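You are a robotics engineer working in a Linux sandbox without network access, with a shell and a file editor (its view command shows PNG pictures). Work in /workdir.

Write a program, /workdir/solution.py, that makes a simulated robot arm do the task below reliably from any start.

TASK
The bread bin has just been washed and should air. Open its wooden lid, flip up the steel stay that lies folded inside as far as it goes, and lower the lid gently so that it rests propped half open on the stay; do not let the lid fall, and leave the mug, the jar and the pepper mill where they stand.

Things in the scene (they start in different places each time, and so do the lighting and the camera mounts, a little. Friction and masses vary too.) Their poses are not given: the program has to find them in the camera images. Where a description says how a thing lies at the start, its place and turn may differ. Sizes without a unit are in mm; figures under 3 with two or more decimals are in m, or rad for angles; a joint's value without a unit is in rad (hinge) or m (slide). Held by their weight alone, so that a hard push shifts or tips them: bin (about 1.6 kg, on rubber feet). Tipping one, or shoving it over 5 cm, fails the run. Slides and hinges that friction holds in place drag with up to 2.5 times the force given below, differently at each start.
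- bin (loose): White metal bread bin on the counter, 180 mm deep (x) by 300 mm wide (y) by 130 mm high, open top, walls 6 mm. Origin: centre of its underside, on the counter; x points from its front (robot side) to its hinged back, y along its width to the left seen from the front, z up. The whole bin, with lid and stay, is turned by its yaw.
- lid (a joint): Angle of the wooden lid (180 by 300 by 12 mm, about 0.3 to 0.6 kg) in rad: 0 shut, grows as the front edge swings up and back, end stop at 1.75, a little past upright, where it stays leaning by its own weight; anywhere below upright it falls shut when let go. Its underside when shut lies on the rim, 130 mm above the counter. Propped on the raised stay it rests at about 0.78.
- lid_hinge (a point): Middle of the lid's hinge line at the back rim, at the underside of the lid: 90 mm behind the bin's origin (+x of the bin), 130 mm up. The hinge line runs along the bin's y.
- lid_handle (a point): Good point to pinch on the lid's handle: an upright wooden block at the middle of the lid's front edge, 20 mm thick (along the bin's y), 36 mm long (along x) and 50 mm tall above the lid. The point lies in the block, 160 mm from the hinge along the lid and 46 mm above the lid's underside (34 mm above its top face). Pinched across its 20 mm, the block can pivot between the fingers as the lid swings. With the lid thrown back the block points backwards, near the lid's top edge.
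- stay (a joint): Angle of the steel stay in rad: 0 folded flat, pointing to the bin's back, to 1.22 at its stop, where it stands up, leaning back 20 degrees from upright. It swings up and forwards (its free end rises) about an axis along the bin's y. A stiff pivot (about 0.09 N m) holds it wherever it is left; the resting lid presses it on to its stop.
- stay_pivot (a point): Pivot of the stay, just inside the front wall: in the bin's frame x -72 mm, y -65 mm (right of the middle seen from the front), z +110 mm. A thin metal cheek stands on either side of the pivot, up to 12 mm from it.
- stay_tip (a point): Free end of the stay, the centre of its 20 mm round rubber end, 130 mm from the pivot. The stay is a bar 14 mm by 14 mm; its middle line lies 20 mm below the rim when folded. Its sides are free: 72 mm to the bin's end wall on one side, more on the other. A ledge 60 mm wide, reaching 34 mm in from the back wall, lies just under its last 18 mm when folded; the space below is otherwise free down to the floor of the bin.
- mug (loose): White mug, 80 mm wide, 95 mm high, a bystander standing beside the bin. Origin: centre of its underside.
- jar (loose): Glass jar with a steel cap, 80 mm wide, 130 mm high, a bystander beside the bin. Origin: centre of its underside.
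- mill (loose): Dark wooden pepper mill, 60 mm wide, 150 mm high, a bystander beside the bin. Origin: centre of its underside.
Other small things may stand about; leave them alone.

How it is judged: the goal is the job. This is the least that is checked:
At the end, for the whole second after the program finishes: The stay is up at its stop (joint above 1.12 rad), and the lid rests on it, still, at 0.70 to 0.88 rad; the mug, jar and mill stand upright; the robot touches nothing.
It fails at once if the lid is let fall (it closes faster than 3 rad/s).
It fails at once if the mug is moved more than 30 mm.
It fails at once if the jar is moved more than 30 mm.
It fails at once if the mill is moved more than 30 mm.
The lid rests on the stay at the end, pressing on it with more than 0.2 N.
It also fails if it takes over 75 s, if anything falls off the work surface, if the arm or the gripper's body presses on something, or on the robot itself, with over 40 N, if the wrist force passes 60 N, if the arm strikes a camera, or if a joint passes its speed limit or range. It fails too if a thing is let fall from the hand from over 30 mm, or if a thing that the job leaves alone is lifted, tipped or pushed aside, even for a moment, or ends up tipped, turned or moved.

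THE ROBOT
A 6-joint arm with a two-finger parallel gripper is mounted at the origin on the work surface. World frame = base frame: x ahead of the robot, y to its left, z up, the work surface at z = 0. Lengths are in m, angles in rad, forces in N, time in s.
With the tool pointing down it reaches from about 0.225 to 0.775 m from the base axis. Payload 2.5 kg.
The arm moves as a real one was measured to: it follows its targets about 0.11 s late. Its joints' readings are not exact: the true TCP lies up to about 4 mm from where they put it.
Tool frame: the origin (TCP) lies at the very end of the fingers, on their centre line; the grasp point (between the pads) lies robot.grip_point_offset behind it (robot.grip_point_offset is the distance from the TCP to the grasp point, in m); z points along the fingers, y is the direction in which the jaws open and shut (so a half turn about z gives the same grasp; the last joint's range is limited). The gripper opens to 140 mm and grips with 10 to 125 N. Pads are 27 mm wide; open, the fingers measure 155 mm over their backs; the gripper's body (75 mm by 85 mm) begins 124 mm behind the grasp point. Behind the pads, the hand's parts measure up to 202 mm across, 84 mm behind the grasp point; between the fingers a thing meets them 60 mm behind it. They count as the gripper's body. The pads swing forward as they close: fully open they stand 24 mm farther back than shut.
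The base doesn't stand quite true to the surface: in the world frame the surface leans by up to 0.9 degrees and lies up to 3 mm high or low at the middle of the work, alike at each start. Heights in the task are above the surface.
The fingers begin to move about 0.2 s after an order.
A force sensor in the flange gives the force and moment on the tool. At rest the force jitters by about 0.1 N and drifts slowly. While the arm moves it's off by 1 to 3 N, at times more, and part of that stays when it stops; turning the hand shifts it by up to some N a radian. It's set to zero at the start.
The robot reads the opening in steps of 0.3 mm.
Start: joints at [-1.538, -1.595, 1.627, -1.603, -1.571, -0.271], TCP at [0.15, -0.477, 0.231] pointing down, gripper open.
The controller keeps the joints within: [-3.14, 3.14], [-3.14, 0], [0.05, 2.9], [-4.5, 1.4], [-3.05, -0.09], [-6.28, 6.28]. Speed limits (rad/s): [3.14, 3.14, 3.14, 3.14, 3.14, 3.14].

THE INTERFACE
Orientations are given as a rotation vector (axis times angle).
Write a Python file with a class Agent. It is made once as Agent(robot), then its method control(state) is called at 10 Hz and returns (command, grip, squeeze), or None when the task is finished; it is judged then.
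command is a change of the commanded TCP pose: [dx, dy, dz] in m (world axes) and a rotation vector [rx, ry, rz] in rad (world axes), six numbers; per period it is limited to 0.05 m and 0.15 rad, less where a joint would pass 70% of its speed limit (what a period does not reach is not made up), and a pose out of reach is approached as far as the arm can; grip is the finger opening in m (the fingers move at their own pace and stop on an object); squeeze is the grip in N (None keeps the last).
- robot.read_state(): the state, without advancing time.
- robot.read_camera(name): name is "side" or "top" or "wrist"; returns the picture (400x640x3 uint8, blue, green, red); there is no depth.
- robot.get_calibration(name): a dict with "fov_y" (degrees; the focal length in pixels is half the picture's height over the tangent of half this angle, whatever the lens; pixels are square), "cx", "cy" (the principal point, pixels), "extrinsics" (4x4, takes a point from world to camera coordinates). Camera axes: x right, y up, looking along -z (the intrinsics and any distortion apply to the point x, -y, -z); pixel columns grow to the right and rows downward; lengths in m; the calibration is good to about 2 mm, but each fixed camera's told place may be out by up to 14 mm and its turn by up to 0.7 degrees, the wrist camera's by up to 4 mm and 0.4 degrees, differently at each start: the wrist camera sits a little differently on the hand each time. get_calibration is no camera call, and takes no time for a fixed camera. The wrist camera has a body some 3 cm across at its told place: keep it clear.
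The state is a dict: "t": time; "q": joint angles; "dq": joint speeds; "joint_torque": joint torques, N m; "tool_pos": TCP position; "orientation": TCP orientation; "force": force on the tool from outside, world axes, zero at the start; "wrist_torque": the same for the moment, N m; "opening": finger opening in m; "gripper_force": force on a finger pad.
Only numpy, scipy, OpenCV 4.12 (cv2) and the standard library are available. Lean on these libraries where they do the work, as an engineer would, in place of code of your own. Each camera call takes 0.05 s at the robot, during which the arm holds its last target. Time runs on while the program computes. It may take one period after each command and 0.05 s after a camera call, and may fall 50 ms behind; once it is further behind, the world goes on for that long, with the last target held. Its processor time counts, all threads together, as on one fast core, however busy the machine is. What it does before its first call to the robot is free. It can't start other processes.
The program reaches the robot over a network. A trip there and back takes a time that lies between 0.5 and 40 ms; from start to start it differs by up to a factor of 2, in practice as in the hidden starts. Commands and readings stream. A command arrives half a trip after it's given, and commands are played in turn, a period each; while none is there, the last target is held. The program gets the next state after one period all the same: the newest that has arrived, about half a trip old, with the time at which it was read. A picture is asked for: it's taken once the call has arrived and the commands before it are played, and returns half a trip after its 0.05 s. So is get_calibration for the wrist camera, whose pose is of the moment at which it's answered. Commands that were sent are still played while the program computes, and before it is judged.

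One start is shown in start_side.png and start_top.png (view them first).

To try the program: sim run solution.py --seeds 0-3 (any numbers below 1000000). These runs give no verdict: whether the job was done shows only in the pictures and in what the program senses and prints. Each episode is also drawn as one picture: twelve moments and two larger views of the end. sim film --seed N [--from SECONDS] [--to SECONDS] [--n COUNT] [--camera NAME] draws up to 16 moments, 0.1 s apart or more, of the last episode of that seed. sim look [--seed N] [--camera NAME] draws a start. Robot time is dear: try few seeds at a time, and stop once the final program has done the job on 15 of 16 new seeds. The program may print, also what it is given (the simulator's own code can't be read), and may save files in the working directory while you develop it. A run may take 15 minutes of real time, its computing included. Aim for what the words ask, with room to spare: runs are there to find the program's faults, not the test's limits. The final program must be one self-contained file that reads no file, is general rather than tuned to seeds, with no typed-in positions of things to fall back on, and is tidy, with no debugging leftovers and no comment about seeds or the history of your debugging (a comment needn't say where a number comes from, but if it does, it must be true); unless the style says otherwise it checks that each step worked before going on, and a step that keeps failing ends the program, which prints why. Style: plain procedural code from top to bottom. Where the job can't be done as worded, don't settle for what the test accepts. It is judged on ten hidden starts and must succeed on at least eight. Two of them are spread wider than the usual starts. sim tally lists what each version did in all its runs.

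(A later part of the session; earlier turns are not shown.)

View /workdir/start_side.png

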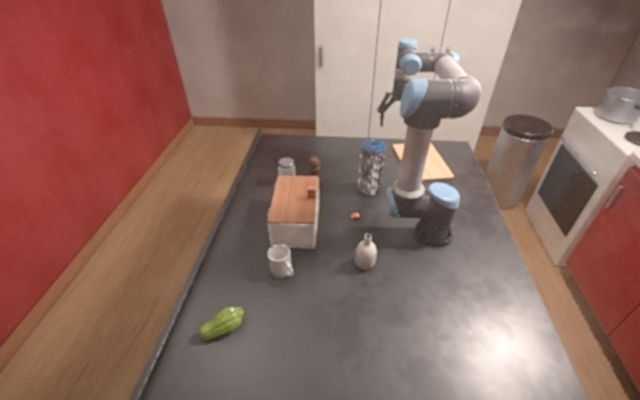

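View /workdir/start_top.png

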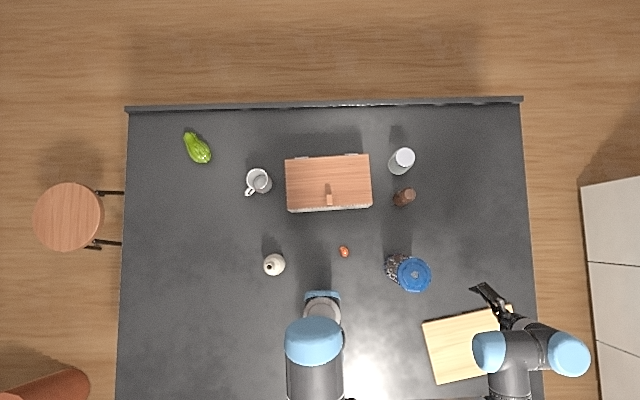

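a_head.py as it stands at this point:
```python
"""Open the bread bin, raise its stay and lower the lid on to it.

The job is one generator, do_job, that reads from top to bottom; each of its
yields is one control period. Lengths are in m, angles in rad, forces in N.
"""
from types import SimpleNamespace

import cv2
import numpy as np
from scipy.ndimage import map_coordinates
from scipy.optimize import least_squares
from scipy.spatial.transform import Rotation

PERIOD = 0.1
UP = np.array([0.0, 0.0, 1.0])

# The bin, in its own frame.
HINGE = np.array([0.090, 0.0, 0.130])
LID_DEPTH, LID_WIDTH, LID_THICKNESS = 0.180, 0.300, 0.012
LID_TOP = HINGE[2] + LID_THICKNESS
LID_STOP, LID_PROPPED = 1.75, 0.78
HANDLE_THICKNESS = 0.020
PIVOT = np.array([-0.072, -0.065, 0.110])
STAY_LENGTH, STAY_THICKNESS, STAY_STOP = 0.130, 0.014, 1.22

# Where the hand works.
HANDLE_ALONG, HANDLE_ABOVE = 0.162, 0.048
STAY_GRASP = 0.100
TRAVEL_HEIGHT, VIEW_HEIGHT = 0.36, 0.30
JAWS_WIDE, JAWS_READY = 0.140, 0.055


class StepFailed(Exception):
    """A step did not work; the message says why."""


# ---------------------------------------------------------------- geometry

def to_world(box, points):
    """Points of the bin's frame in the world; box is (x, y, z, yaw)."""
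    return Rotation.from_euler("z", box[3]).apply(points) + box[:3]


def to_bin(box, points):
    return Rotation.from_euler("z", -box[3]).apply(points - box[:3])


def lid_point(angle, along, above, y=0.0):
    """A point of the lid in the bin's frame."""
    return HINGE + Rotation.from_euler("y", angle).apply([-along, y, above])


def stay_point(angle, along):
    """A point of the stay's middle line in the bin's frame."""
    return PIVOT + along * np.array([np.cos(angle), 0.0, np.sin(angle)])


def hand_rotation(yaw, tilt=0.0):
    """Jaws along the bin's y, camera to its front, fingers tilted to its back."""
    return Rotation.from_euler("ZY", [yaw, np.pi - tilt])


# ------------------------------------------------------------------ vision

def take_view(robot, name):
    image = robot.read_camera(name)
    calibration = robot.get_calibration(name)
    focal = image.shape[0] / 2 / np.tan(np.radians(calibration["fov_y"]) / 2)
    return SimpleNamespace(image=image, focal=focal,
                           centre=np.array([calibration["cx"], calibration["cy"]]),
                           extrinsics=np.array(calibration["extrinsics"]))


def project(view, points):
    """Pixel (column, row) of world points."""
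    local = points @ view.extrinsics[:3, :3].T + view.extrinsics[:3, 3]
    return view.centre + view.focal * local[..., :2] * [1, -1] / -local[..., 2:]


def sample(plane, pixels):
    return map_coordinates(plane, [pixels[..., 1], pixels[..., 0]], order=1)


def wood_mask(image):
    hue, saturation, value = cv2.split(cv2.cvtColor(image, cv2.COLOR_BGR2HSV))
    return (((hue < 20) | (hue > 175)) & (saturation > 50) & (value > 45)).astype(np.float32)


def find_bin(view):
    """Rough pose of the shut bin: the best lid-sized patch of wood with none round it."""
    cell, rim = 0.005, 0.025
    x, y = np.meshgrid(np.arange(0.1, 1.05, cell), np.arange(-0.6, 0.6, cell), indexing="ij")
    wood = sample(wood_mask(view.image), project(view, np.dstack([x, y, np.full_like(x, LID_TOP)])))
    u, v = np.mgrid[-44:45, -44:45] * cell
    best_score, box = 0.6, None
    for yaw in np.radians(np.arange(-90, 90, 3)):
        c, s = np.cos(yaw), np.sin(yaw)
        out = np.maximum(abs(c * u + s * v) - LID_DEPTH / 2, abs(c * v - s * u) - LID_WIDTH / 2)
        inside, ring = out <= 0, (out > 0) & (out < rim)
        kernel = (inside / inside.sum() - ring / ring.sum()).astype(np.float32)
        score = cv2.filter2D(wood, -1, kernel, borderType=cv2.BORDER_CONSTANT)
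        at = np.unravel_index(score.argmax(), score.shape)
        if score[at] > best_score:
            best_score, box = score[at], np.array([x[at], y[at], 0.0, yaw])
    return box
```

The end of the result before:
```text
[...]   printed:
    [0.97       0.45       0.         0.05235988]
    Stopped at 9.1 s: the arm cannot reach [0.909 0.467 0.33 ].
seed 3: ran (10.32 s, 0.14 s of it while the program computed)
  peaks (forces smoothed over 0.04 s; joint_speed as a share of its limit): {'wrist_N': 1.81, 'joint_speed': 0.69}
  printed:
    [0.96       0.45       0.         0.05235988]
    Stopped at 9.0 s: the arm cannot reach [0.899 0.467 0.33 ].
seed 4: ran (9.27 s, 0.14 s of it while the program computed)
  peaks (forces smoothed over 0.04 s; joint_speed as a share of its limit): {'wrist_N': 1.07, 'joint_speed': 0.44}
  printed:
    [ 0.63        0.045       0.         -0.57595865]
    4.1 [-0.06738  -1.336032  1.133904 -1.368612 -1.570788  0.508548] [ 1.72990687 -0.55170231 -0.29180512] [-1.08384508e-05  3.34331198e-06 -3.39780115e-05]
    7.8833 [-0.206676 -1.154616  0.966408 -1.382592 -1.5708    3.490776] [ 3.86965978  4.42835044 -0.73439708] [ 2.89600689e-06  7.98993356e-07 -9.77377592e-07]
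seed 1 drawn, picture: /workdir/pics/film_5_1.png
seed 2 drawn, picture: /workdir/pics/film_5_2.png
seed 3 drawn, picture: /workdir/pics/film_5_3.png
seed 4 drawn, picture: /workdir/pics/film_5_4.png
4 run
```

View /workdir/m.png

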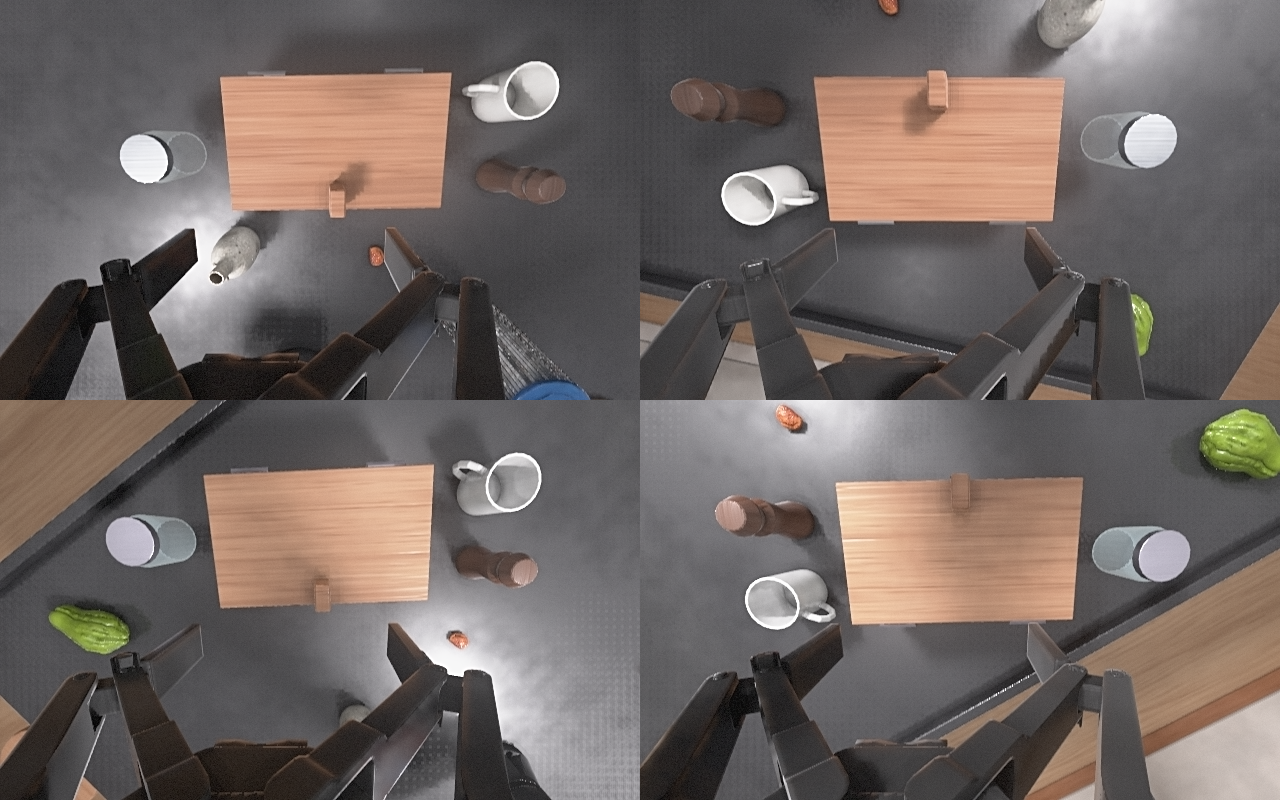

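```bash
cd /workdir; python3 - <<'E'
s=open('a_head.py').read()
s=s.replace('''np.arange(0.1, 1.05, cell), np.arange(-0.6, 0.6, cell), indexing="ij")
''','''np.arange(0.05, 1.0, cell), np.arange(-0.7, 0.7, cell), indexing="ij")
    in_reach = (np.hypot(x, y) > 0.3) & (np.hypot(x, y) < 0.78) & (abs(y) < x)
''').replace("cv2.filter2D(wood, -1, kernel, borderType=cv2.BORDER_CONSTANT)","cv2.filter2D(wood, -1, kernel) * in_reach")
open('a_head.py','w').write(s)
E
cat > b_vis.py <<'E'

def lid_outline():
    """Points round the shut lid's top face and their outward normals, in the bin's frame."""
    points, normals = [], []
    for side in (-1, 1):
        for share in np.linspace(-0.45, 0.45, 30):
            points.append([share * LID_DEPTH, side * LID_WIDTH / 2, LID_TOP])
            normals.append([0, side, 0])
            if abs(share) > 0.1:  # clear of the handle
                points.append([side * LID_DEPTH / 2, share * LID_WIDTH, LID_TOP])
                normals.append([side, 0, 0])
    return np.array(points), np.array(normals)


def fit_shut_lid(view, box):
    """Refine the bin's pose on the lid's edges; None if they do not match."""
    colour = view.image.astype(np.float32)
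    redness = cv2.GaussianBlur(colour[..., 2] - colour[..., 0], (0, 0), 1.0)
    points, normals = lid_outline()
    for span in (25, 8, 4):
        pixels = project(view, to_world(box, points))
        outward = project(view, to_world(box, points + 0.001 * normals)) - pixels
        outward /= np.linalg.norm(outward, axis=1, keepdims=True)
        scan = pixels + np.arange(-span, span, 0.1)[:, None, None] * outward
        fall = sample(redness, scan - 0.75 * outward) - sample(redness, scan + 0.75 * outward)
        edges = scan[fall.argmax(axis=0), np.arange(len(points))]
        fit = least_squares(lambda b: ((project(view, to_world(b, points)) - edges) * outward).sum(axis=1),
                            box, loss="soft_l1", f_scale=0.5)
        box = fit.x
    return box if np.mean(abs(fit.fun) < 1.5) > 0.75 and abs(box[2]) < 0.025 else None

E
for s in $(seq 17 48); do sim look --seed $s --camera top; done | tail -1
cat a_head.py b_vis.py > v.py; python3 - <<'E'
import pickle,glob,time
s=open('v.py').read().replace("    return box if","    print(np.percentile(abs(fit.fun),[50,90]));return box if").replace("0.0, yaw])\n    return box","0.0, yaw])\n    return box,best_score").replace("best_score, box = 0.6","best_score, box = 0.")
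exec(s)
np.set_printoptions(precision=4,suppress=True)
for f in sorted(glob.glob('data/v_*')):
    top,box,vs=pickle.load(open(f,'rb'));print(box)
    for v in vs: print(fit_shut_lid(v,box))
fs=sorted(glob.glob('pics/look_*'),key=lambda f:int(f[10:-4]))[4:]
for f in fs:
    top.image=cv2.imread(f);b,sc=find_bin(top)
    p=project(top,to_world(b,np.array([0.02,0,.142]))).astype(int)
    hsv=cv2.cvtColor(top.image,cv2.COLOR_BGR2HSV)
    print(f,b,round(sc,2),np.median(hsv[p[1]-8:p[1]+8,p[0]-8:p[0]+8].reshape(-1,3),0))
E
```

```text
picture: /workdir/pics/look_52.png
[0.505  0.085  0.     0.2618]
[0.1072 0.2909]
[ 0.511   0.0675 -0.0056  0.2792]
[0.1327 0.3033]
[ 0.5197  0.0599 -0.005   0.2793]
[ 0.63   0.045  0.    -0.576]
[0.1064 0.2988]
[ 0.6376  0.0422 -0.0088 -0.5344]
[0.1355 0.4565]
[ 0.6367  0.038  -0.0084 -0.5339]
pics/look_5.png [0.51   0.08   0.     0.3142] 0.83 [ 12. 110. 233.]
pics/look_6.png [0.495  0.055  0.     0.1047] 0.75 [ 12. 115. 210.]
pics/look_7.png [ 0.565  -0.145   0.     -0.4189] 0.78 [ 13.  101.5 203. ]
pics/look_8.png [ 0.63   0.045  0.    -0.576] 0.81 [ 13. 106. 216.]
pics/look_9.png [ 0.62    0.02    0.     -0.2094] 0.79 [ 13. 104. 203.]
pics/look_10.png [ 0.59  -0.045  0.     0.   ] 0.72 [ 13. 118. 195.]
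pics/look_11.png [ 0.545   0.25    0.     -0.3142] 0.79 [ 11.  97. 213.]
pics/look_12.png [0.535 0.225 0.    0.576] 0.75 [ 12.  109.  208.5]
pics/look_13.png [0.61  0.045 0.    0.576] 0.78 [ 13. 111. 212.]
pics/look_14.png [ 0.635 -0.115  0.     0.   ] 0.81 [ 12. 109. 226.]
pics/look_15.png [ 0.5     0.12    0.     -0.3142] 0.75 [ 13. 122. 216.]
pics/look_16.png [ 0.595   0.15    0.     -0.5236] 0.75 [ 12. 113. 189.]
pics/look_17.png [ 0.605   0.13    0.     -0.3665] 0.79 [ 12. 100. 199.]
pics/look_18.png [ 0.635  -0.015   0.      0.2094] 0.79 [ 12.  95. 211.]
pics/look_19.png [ 0.53    0.22    0.     -0.3142] 0.76 [ 12. 104. 200.]
pics/look_20.png [ 0.47   -0.065   0.      0.1571] 0.77 [ 12. 115. 219.]
pics/look_21.png [ 0.52   -0.1     0.     -0.1571] 0.73 [ 13. 100. 202.]
pics/look_22.png [ 0.555  0.11   0.    -0.576] 0.81 [ 13. 108. 222.]
pics/look_23.png [ 0.53    0.265   0.     -0.5236] 0.7 [ 12. 111. 206.]
pics/look_24.png [ 0.545   0.03    0.     -0.2618] 0.78 [ 11. 103. 218.]
pics/look_25.png [ 0.615   0.03    0.     -0.4189] 0.67 [ 12.  95. 230.]
pics/look_26.png [ 0.605  -0.125   0.     -0.1571] 0.73 [ 11. 109. 209.]
pics/look_27.png [ 0.56   0.115  0.    -0.576] 0.81 [ 13. 102. 206.]
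pics/look_28.png [ 0.6    -0.015   0.     -0.1047] 0.71 [ 12. 115. 208.]
pics/look_29.png [ 0.51   -0.115   0.      0.0524] 0.81 [ 12. 100. 206.]
pics/look_30.png [ 0.61   -0.15    0.      0.4189] 0.76 [ 13. 111. 216.]
pics/look_31.png [ 0.525  -0.02    0.      0.2094] 0.8 [ 12. 103. 225.]
pics/look_32.png [ 0.565  0.125  0.    -0.576] 0.82 [ 13. 113. 217.]
pics/look_33.png [0.55   0.12   0.     0.1571] 0.76 [ 13. 108. 215.]
pics/look_34.png [0.485 0.085 0.    0.   ] 0.65 [ 11. 116. 213.]
pics/look_35.png [ 0.515  -0.085   0.      0.1047] 0.83 [ 12.  102.  212.5]
pics/look_36.png [ 0.62   -0.07    0.     -0.3142] 0.69 [ 12. 117. 206.]
pics/look_37.png [ 0.635 -0.015  0.     0.   ] 0.66 [ 12. 119. 218.]
pics/look_38.png [ 0.585   0.05    0.     -0.2618] 0.67 [ 11. 111. 214.]
pics/look_39.png [ 0.47   -0.045   0.      0.5236] 0.62 [ 12. 107. 224.]
pics/look_40.png [ 0.53   -0.12    0.     -0.3142] 0.75 [ 12.  108.  212.5]
pics/look_41.png [0.475  0.155  0.     0.6283] 0.7 [ 14. 109. 222.]
pics/look_42.png [ 0.61   -0.08    0.      0.2094] 0.69 [ 12. 110. 228.]
pics/look_43.png [ 0.575 -0.05   0.     0.   ] 0.87 [ 12. 109. 225.]
pics/look_44.png [ 0.58  -0.025  0.    -0.733] 0.77 [ 11. 109. 212.]
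pics/look_45.png [0.61   0.03   0.     0.4189] 0.66 [ 10.  92. 215.]
pics/look_46.png [0.57   0.07   0.     0.1047] 0.66 [ 12. 109. 204.]
pics/look_47.png [ 0.605  -0.14    0.      0.3142] 0.69 [ 13. 108. 223.]
pics/look_48.png [ 0.495 -0.135  0.     0.   ] 0.84 [ 13. 111. 196.]
pics/look_49.png [ 0.57   -0.1     0.      0.2094] 0.72 [ 12. 112. 237.]
pics/look_50.png [ 0.53   -0.165   0.     -0.1571] 0.86 [ 14. 105. 177.]
pics/look_51.png [ 0.63    0.02    0.     -0.3142] 0.69 [ 12. 108. 227.]
pics/look_52.png [ 0.585  -0.01    0.     -0.3142] 0.68 [ 12. 113. 225.]
```

```bash
cd /workdir; python3 - <<'E'
s=open('a_head.py').read()
s=s.replace('''    return (((hue < 20) | (hue > 175)) & (saturation > 50) & (value > 45)).astype(np.float32)''','''    chroma = value - image.min(axis=2)
    return (((hue < 20) | (hue > 175)) & (saturation > 45) & (chroma > 38)).astype(np.float32)''')
s=s.replace('''

# ------------------------------------------------------------------ vision''','''

def tilt_for_reach(box):
    """The least tilt of the hand that keeps the elbow bent above the open lid's handle."""
    handle = to_world(box, lid_point(LID_STOP, HANDLE_ALONG, HANDLE_ABOVE))
    for tilt in np.radians(np.arange(4, 25, 2)):
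        behind = hand_rotation(box[3], tilt).apply(-UP)
        wrist = handle + (WRIST_TO_GRASP + STAND_OFF) * behind
        ahead = np.sqrt(wrist[0] ** 2 + wrist[1] ** 2 - WRIST_OFFSET ** 2) - WRIST_LINK * np.cos(tilt)
        above = wrist[2] - SHOULDER_HEIGHT - WRIST_LINK * np.sin(tilt)
        if np.hypot(ahead, above) < EASY_STRETCH:
            break
    return tilt


# ------------------------------------------------------------------ vision''')
s=s.replace('''JAWS_WIDE, JAWS_READY = 0.140, 0.055
''','''STAND_OFF = 0.060
JAWS_WIDE, JAWS_READY = 0.140, 0.055

# The arm.
SHOULDER_HEIGHT, WRIST_OFFSET, WRIST_LINK, WRIST_TO_GRASP = 0.1625, 0.1333, 0.0997, 0.325
EASY_STRETCH = 0.785
''')
open('a_head.py','w').write(s)
E
cat > d_job.py <<'E'

def set_jaws(arm, opening, squeeze=None):
    """Order an opening and wait until the fingers stand still; returns their opening."""
    arm.jaws, arm.squeeze = opening, squeeze
    yield from wait(arm, 0.4)
    for _ in range(15):
        before = arm.state["opening"]
        yield from wait(arm, 0.2)
        if abs(arm.state["opening"] - before) < 0.0005:
            break
    return arm.state["opening"]


def pinch(arm, point, thickness, squeeze, name):
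    """Go to the point and close on a thing of the given thickness."""
    yield from move(arm, point, force_limit=10.0)
    arm.free_force = arm.state["force"]
    yield from set_jaws(arm, thickness + 0.012, squeeze)
    opening = yield from set_jaws(arm, 0.0, squeeze)
    if abs(opening - thickness) > 0.004:
        raise StepFailed(f"missed the {name}: the fingers closed to {1000 * opening:.0f} mm")


def let_go(arm, distance):
    """Open the fingers and draw the hand back along them."""
    opening = yield from set_jaws(arm, JAWS_READY)
    if opening < JAWS_READY - 0.005:
        raise StepFailed("the fingers do not open")
    yield from move(arm, arm.point + arm.rotation.apply(-distance * UP), force_limit=10.0)


def swing_step(arm, centre, axis, angle):
    """Carry the grasp point round an axis for one period, yielding to forces across the arc."""
    spoke = Rotation.from_rotvec(angle * axis).apply(arm.point - centre)
    tangent = np.cross(axis, spoke)
    tangent /= np.linalg.norm(tangent)
    force = arm.state["force"] - arm.free_force
    across = force - (force @ tangent) * tangent
    size = np.linalg.norm(across)
    give = min(0.0001 * max(size - 1.5, 0.0), 0.0006) * across / max(size, 1.0)
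    arm.dbg = (angle, force @ tangent, force @ np.cross(tangent, axis), force @ axis, np.linalg.norm(np.cross(axis,spoke)), spoke@axis)
    yield from step(arm, centre + spoke + give, arm.rotation)
    return -np.sign(angle) * (arm.state["force"] - arm.free_force) @ tangent


def swing(arm, centre, axis, angle, seconds):
    shares = (1 - np.cos(np.linspace(0, np.pi, round(seconds / PERIOD) + 1))) / 2
    for share in np.diff(shares):
        yield from swing_step(arm, centre, axis, share * angle)


def swing_to_contact(arm, centre, axis, rate, limit, threshold):
    """Creep on round the axis until the resistance rises; returns the angle gone, or None."""
    resistance = []
    for count in range(1, round(limit / abs(rate) / PERIOD) + 1):
        resistance.append((yield from swing_step(arm, centre, axis, rate * PERIOD)))
        if count > 5 and min(resistance[-2:]) > np.median(resistance[-16:-2]) + threshold:
            return count * rate * PERIOD
    return None


# --------------------------------------------------------------------- job

def do_job(arm):
    arm.point, arm.rotation = measured_pose(arm)
    box = find_bin(take_view(arm.robot, "top"))
    yield from move(arm, np.append(arm.point[:2], TRAVEL_HEIGHT))
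    fits = []
    for turn, height in ((np.pi, 0.33), (0.02, VIEW_HEIGHT)):
        rotation = hand_rotation(box[3] + turn)
        yield from move(arm, to_world(box, height * UP) - rotation.apply([0.07, 0.02, 0]), rotation)
        fits.append(fit_shut_lid(take_view(arm.robot, "wrist"), box))
    box = np.mean(fits, axis=0)
    print(fits, np.degrees(tilt_for_reach(box)))
    axis = Rotation.from_euler("z", box[3]).apply([0.0, 1.0, 0.0])
    hinge = to_world(box, HINGE)
    lid_hand = hand_rotation(box[3], tilt_for_reach(box))
    stand_off = lid_hand.apply(-STAND_OFF * UP)
    handle = to_world(box, lid_point(0.0, HANDLE_ALONG, HANDLE_ABOVE))
    # probe
    arm.jaws=0.0
    yield from move(arm,to_world(box,[0.02,0,0.142+0.0188+0.012]),hand_rotation(box[3]))
    yield from wait(arm,.5)
    f0=arm.state['force'][2]
    for i in range(60):
        yield from step(arm,arm.point-0.0004*UP,arm.rotation)
        if arm.state['force'][2]-f0>2.5: break
    print('touch dz',arm.state['tool_pos'][2]-0.142-box[2],arm.state['opening'])
    yield from move(arm,arm.point+0.08*UP,force_limit=50)
    arm.jaws = JAWS_READY
    yield from move(arm, handle + stand_off, lid_hand)
    yield from pinch(arm, handle, HANDLE_THICKNESS, 20.0, "handle")
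    take_view(arm.robot, "wrist")
    yield from swing(arm, hinge, axis, 1.62, 5.0)
    print((yield from swing_to_contact(arm, hinge, axis, 0.05, 0.17, 1.5)))
    handle = arm.point
    take_view(arm.robot, "wrist")
    yield from let_go(arm, STAND_OFF)
    stay_hand = hand_rotation(box[3], 0.1)
    over = to_world(box, [0.0, PIVOT[1], 0.36])
    yield from move(arm, over, stay_hand)
    take_view(arm.robot, "wrist")
    grasp = to_world(box, stay_point(0.0, STAY_GRASP))
    yield from move(arm, grasp + stay_hand.apply(-0.08 * UP))
    take_view(arm.robot, "wrist")
    yield from pinch(arm, grasp, STAY_THICKNESS, 10.0, "stay")
    take_view(arm.robot, "wrist")
    pivot = to_world(box, PIVOT)
    yield from swing(arm, pivot, -axis, 1.05, 3.0)
    print((yield from swing_to_contact(arm, pivot, -axis, 0.07, 0.26, 2.5)))
    take_view(arm.robot, "wrist")
    yield from let_go(arm, 0.07)
    take_view(arm.robot, "wrist")
    yield from move(arm, over)
    yield from move(arm, handle + stand_off, lid_hand)
    yield from pinch(arm, handle, HANDLE_THICKNESS, 20.0, "handle")
    yield from swing(arm, hinge, axis, 0.9 - LID_STOP, 3.5)
    print((yield from swing_to_contact(arm, hinge, axis, -0.05, 0.2, 2.5)))
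    take_view(arm.robot, "wrist")
    yield from let_go(arm, 0.12)
    take_view(arm.robot, "wrist")

E
cat > z_dev.py <<'E'

import pickle as _p, time as _t
np.set_printoptions(precision=4,suppress=True)
_V=[];_L=[];_tv=take_view
def take_view(r,n):
    v=_tv(r,n);_V.append(v);return v
_c=Agent.control
def _ctl(s,st):
    s.arm.dbg=None
    if s.job.gi_frame: s.loc={k:v for k,v in s.job.gi_frame.f_locals.items() if isinstance(v,(np.ndarray,float))}
    o=_c(s,st);_L.append((st,s.arm.dbg,s.arm.point,s.arm.jaws))
    if o is None:
        f='data/r_%d.pkl'%(_t.time()*1000);print(f);_p.dump((_V,_L,s.loc),open(f,'wb'))
    return o
Agent.control=_ctl
E
cat a_head.py b_vis.py c_motion.py d_job.py e_agent.py z_dev.py > dev.py; time sim run dev.py --seeds 2-3; python3 -c "import matplotlib"
```

```text
seed 2: ran (54.72 s, 0.15 s of it while the program computed)
  peaks (forces smoothed over 0.04 s; joint_speed as a share of its limit): {'wrist_N': 12.95, 'joint_speed': 0.46}
  printed:
    [array([ 0.4919,  0.0339, -0.0061,  0.1068]), array([ 0.4997,  0.0349, -0.006 ,  0.1064])] 4.0
    touch dz 0.003859599569978533 0.0
    None
    None
    -0.18500000000000003
    data/r_1799188517384.pkl
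seed 3: ran (54.86 s, 0.14 s of it while the program computed)
  peaks (forces smoothed over 0.04 s; joint_speed as a share of its limit): {'wrist_N': 12.48, 'joint_speed': 0.45}
  printed:
    [array([ 0.5494, -0.1331, -0.0022, -0.3995]), array([ 0.55  , -0.1386, -0.0022, -0.3999])] 4.0
    touch dz 0.0014462922893613852 0.0
    None
    None
    -0.19000000000000003
    data/r_1799188517702.pkl
seed 2 drawn, picture: /workdir/pics/film_7_2.png
seed 3 drawn, picture: /workdir/pics/film_7_3.png
2 run

real	0m36.480s
user	0m0.021s
sys	0m0.004s
Traceback (most recent call last):
  File "<string>", line 1, in <module>
    import matplotlib
ModuleNotFoundError: No module named 'matplotlib'
```

View /workdir/pics/film_7_2.png

```bash
cd /workdir; cat > show.py <<'E'
import pickle,sys,cv2,numpy as np
V,L,loc=pickle.load(open(sys.argv[1],'rb'))
im=[v.image for v in V[3:]]
while len(im)%3: im.append(im[0]*0)
cv2.imwrite('m.png',np.vstack([np.hstack(im[i:i+3]) for i in range(0,len(im),3)]))
E
cat > plot.py <<'E'
import pickle,sys,cv2,numpy as np
out=[]
for f in sys.argv[1:]:
    V,L,loc=pickle.load(open(f,'rb'))
    im=np.full((300,1800,3),255,np.uint8)
    for k in range(-8,9,2): cv2.line(im,(0,150-k*16),(1800,150-k*16),(220,)*3 if k else (120,)*3);cv2.putText(im,str(k),(0,154-k*16),0,.4,(0,0,0))
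    x=20;prev=None
    for st,d,p,j in L:
        if d is None:
            if prev is not None: x+=20
            prev=None;continue
        if prev is None: r0,y0=d[4:6];cv2.putText(im,'%.1f'%st['t'],(x,12),0,.4,(0,0,0))
        v=[d[1],d[2],d[3],(d[4]-r0)*1e3,(d[5]-y0)*1e3,d[0]*100];x+=5
        if prev is not None:
            for a,b,c in zip(prev,v,[(0,0,255),(0,160,0),(255,0,0),(150,230,150),(255,200,150),(0,0,0)]): cv2.line(im,(x-5,int(150-16*a)),(x,int(150-16*b)),c,1,16)
        prev=v
    cv2.putText(im,f,(1500,290),0,.4,(0,0,0));out.append(im)
cv2.imwrite('p.png',np.vstack(out))
E
python3 show.py data/r_1799188517384.pkl; python3 plot.py data/r_*
```

View /workdir/m.png

View /workdir/p.png

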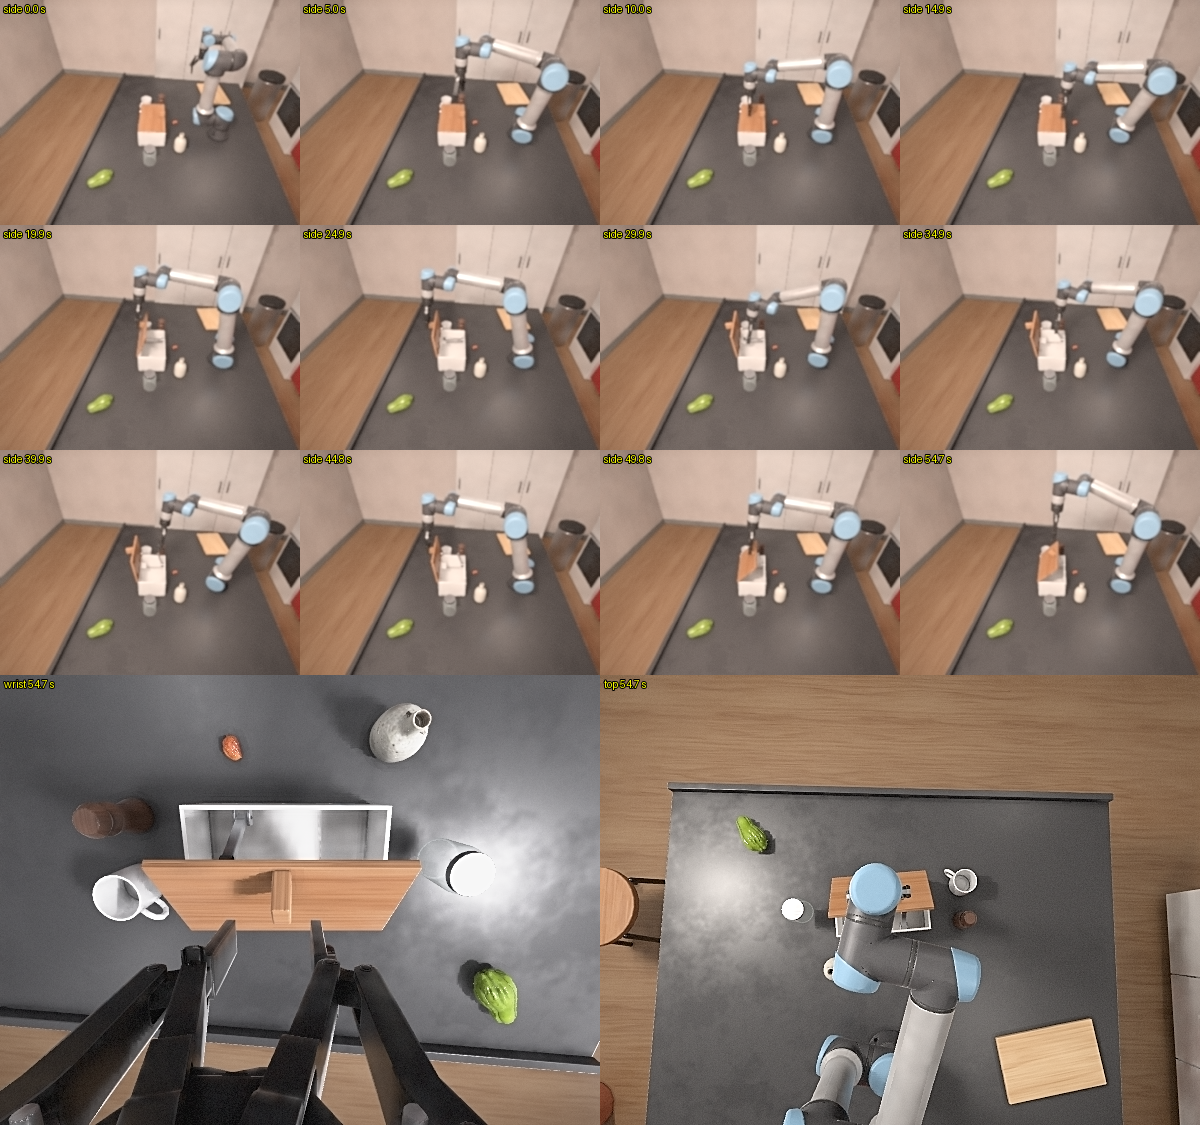

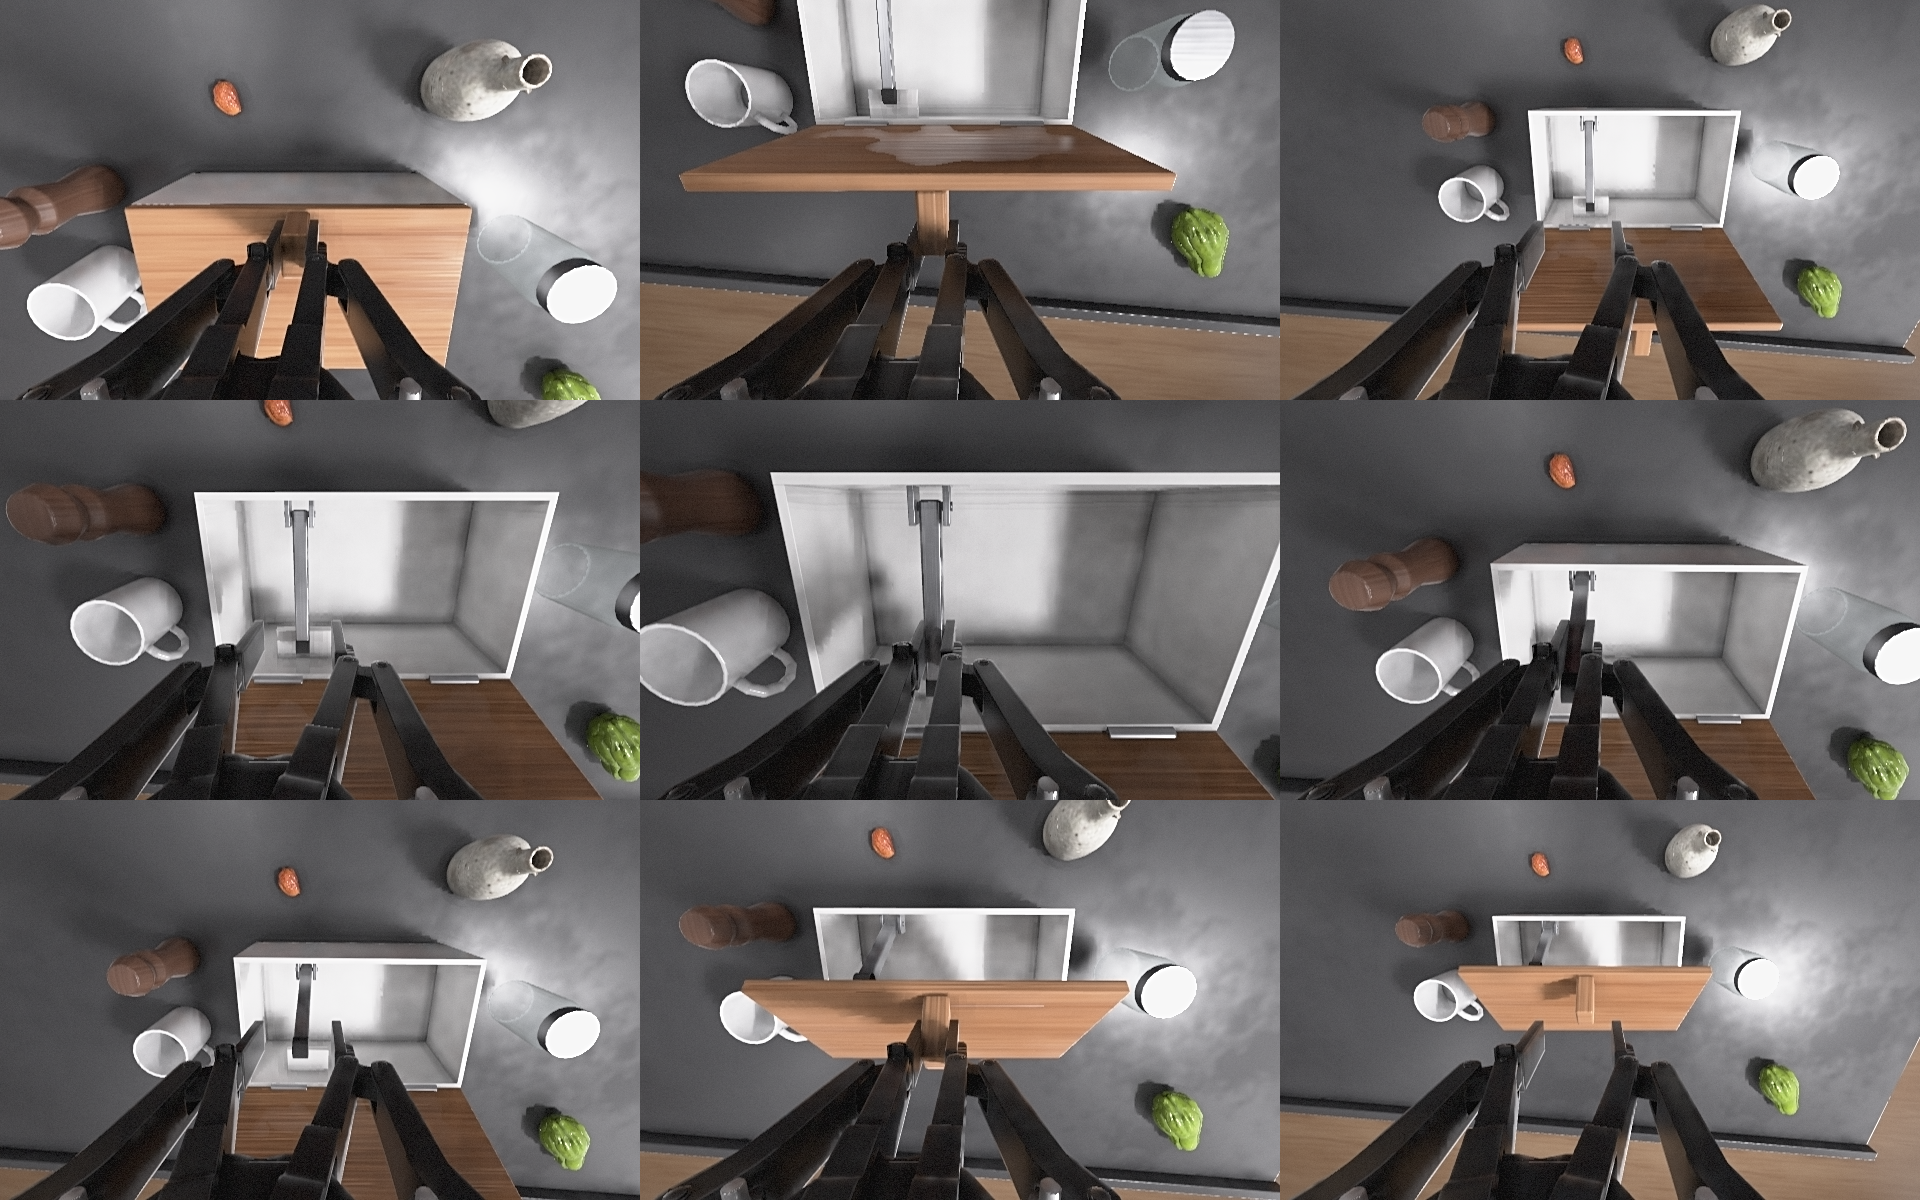

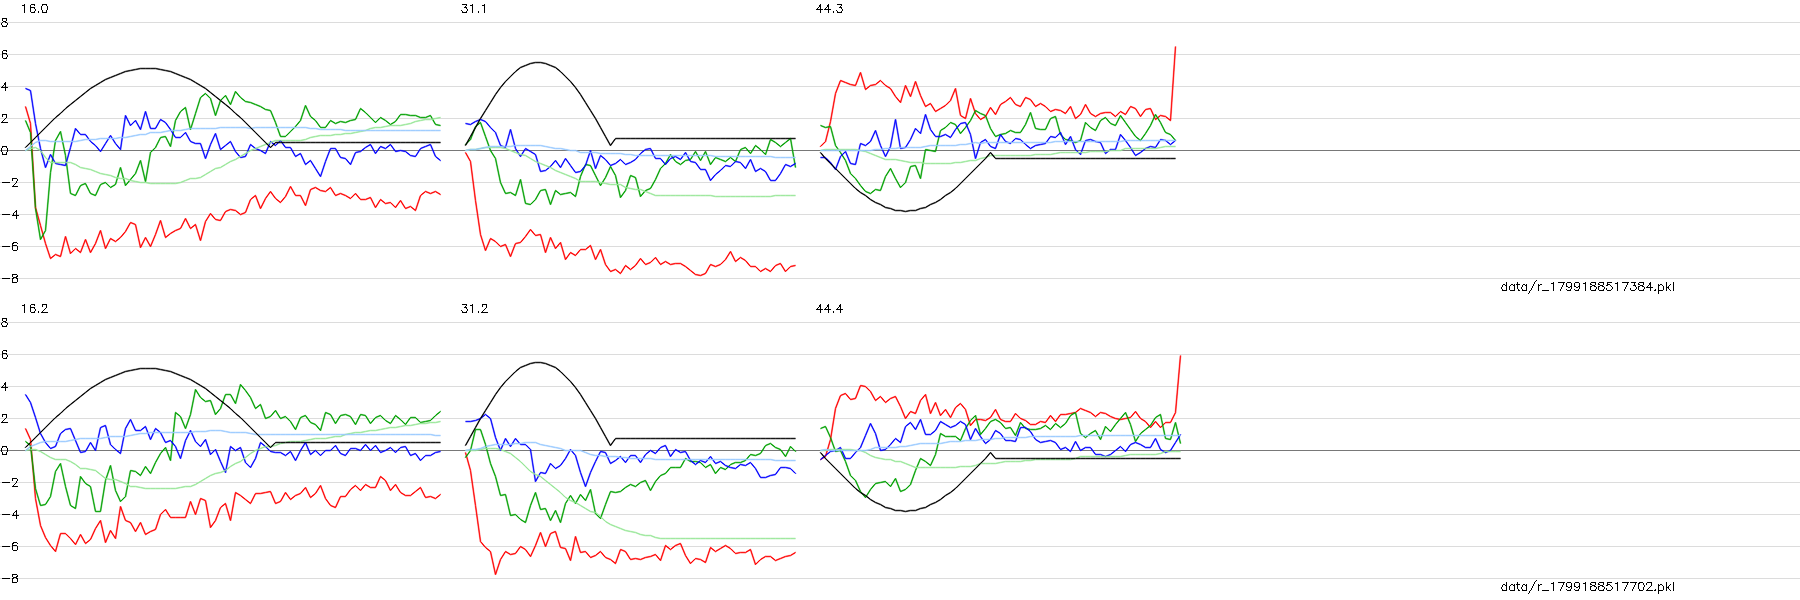

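```bash
cd /workdir; cat > ov.py <<'E'
import pickle,sys
exec(open('a_head.py').read())
V,L,loc=pickle.load(open(sys.argv[1],'rb'));box=loc['box']
print([(round(s['t'],1),round(s['gripper_force'],1),round(s['opening']*1e3,1)) for s,d,p,j in L[::10] if j==0])
def line(im,v,a,b,c):
    p=((project(v,to_world(box,np.array([a,b])))+.5)*3-.5).round().astype(int);cv2.line(im,tuple(p[0]),tuple(p[1]),c,1,16)
o=[]
for i,la,sa in((4,1.75,[0]),(5,1.75,[0]),(9,1.75,[1.02,1.12,1.22]),(11,.78,[1.22])):
    v=V[i];im=cv2.resize(v.image,None,fx=3,fy=3,interpolation=cv2.INTER_CUBIC)
    c=[[.09,.15,.13],[-.09,.15,.13],[-.09,-.15,.13],[.09,-.15,.13]]
    for k in range(4):line(im,v,c[k-1],c[k],(0,255,0))
    for ab in(0,.012):
      c=[lid_point(la,a,ab,y) for a,y in((0,.15),(.18,.15),(.18,-.15),(0,-.15))]
      for k in range(4):line(im,v,c[k-1],c[k],(255,0,0))
    for a in sa:
        for y in(-.007,.007):
          c=[stay_point(a,.13)+[.01*np.cos(t),y,.01*np.sin(t)] for t in np.linspace(0,6.28,16)]
          if a==sa[-1]:
            for k in range(16):line(im,v,c[k-1],c[k],(0,0,255))
        e=max(c,key=lambda p:project(v,to_world(box,p))[1]);line(im,v,e,e+[0,.01,0],(0,0,255))
    o.append(im[250:900,500:1450])
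cv2.imwrite('m.png',np.vstack([np.hstack(o[:2]),np.hstack(o[2:])]))
E
python3 ov.py data/r_1799188517384.pkl
```

View /workdir/m.png

```text
[(8.4, 0.0, 99.0), (9.4, 0.0, 0.0), (10.4, 0.0, 0.0), (11.4, 0.0, 0.0), (12.4, 0.0, 0.0), (15.4, 0.0, 31.9), (16.5, 21.8, 19.3), (17.5, 21.5, 19.3), (18.5, 21.5, 19.3), (19.5, 22.7, 19.3), (20.5, 23.9, 19.3), (21.5, 24.1, 19.3), (22.5, 24.2, 19.3), (23.5, 24.4, 19.3), (30.8, 16.1, 13.6), (31.9, 15.5, 13.6), (32.9, 15.4, 13.6), (33.9, 16.2, 13.6), (34.9, 16.8, 13.6), (35.9, 17.4, 13.6), (36.9, 17.8, 13.6), (44.1, 23.7, 19.3), (45.1, 23.0, 19.3), (46.1, 22.5, 19.3), (47.1, 22.8, 19.3), (48.1, 22.9, 19.3), (49.1, 22.9, 19.3), (50.1, 23.1, 19.3), (51.1, 23.1, 19.3)]
```

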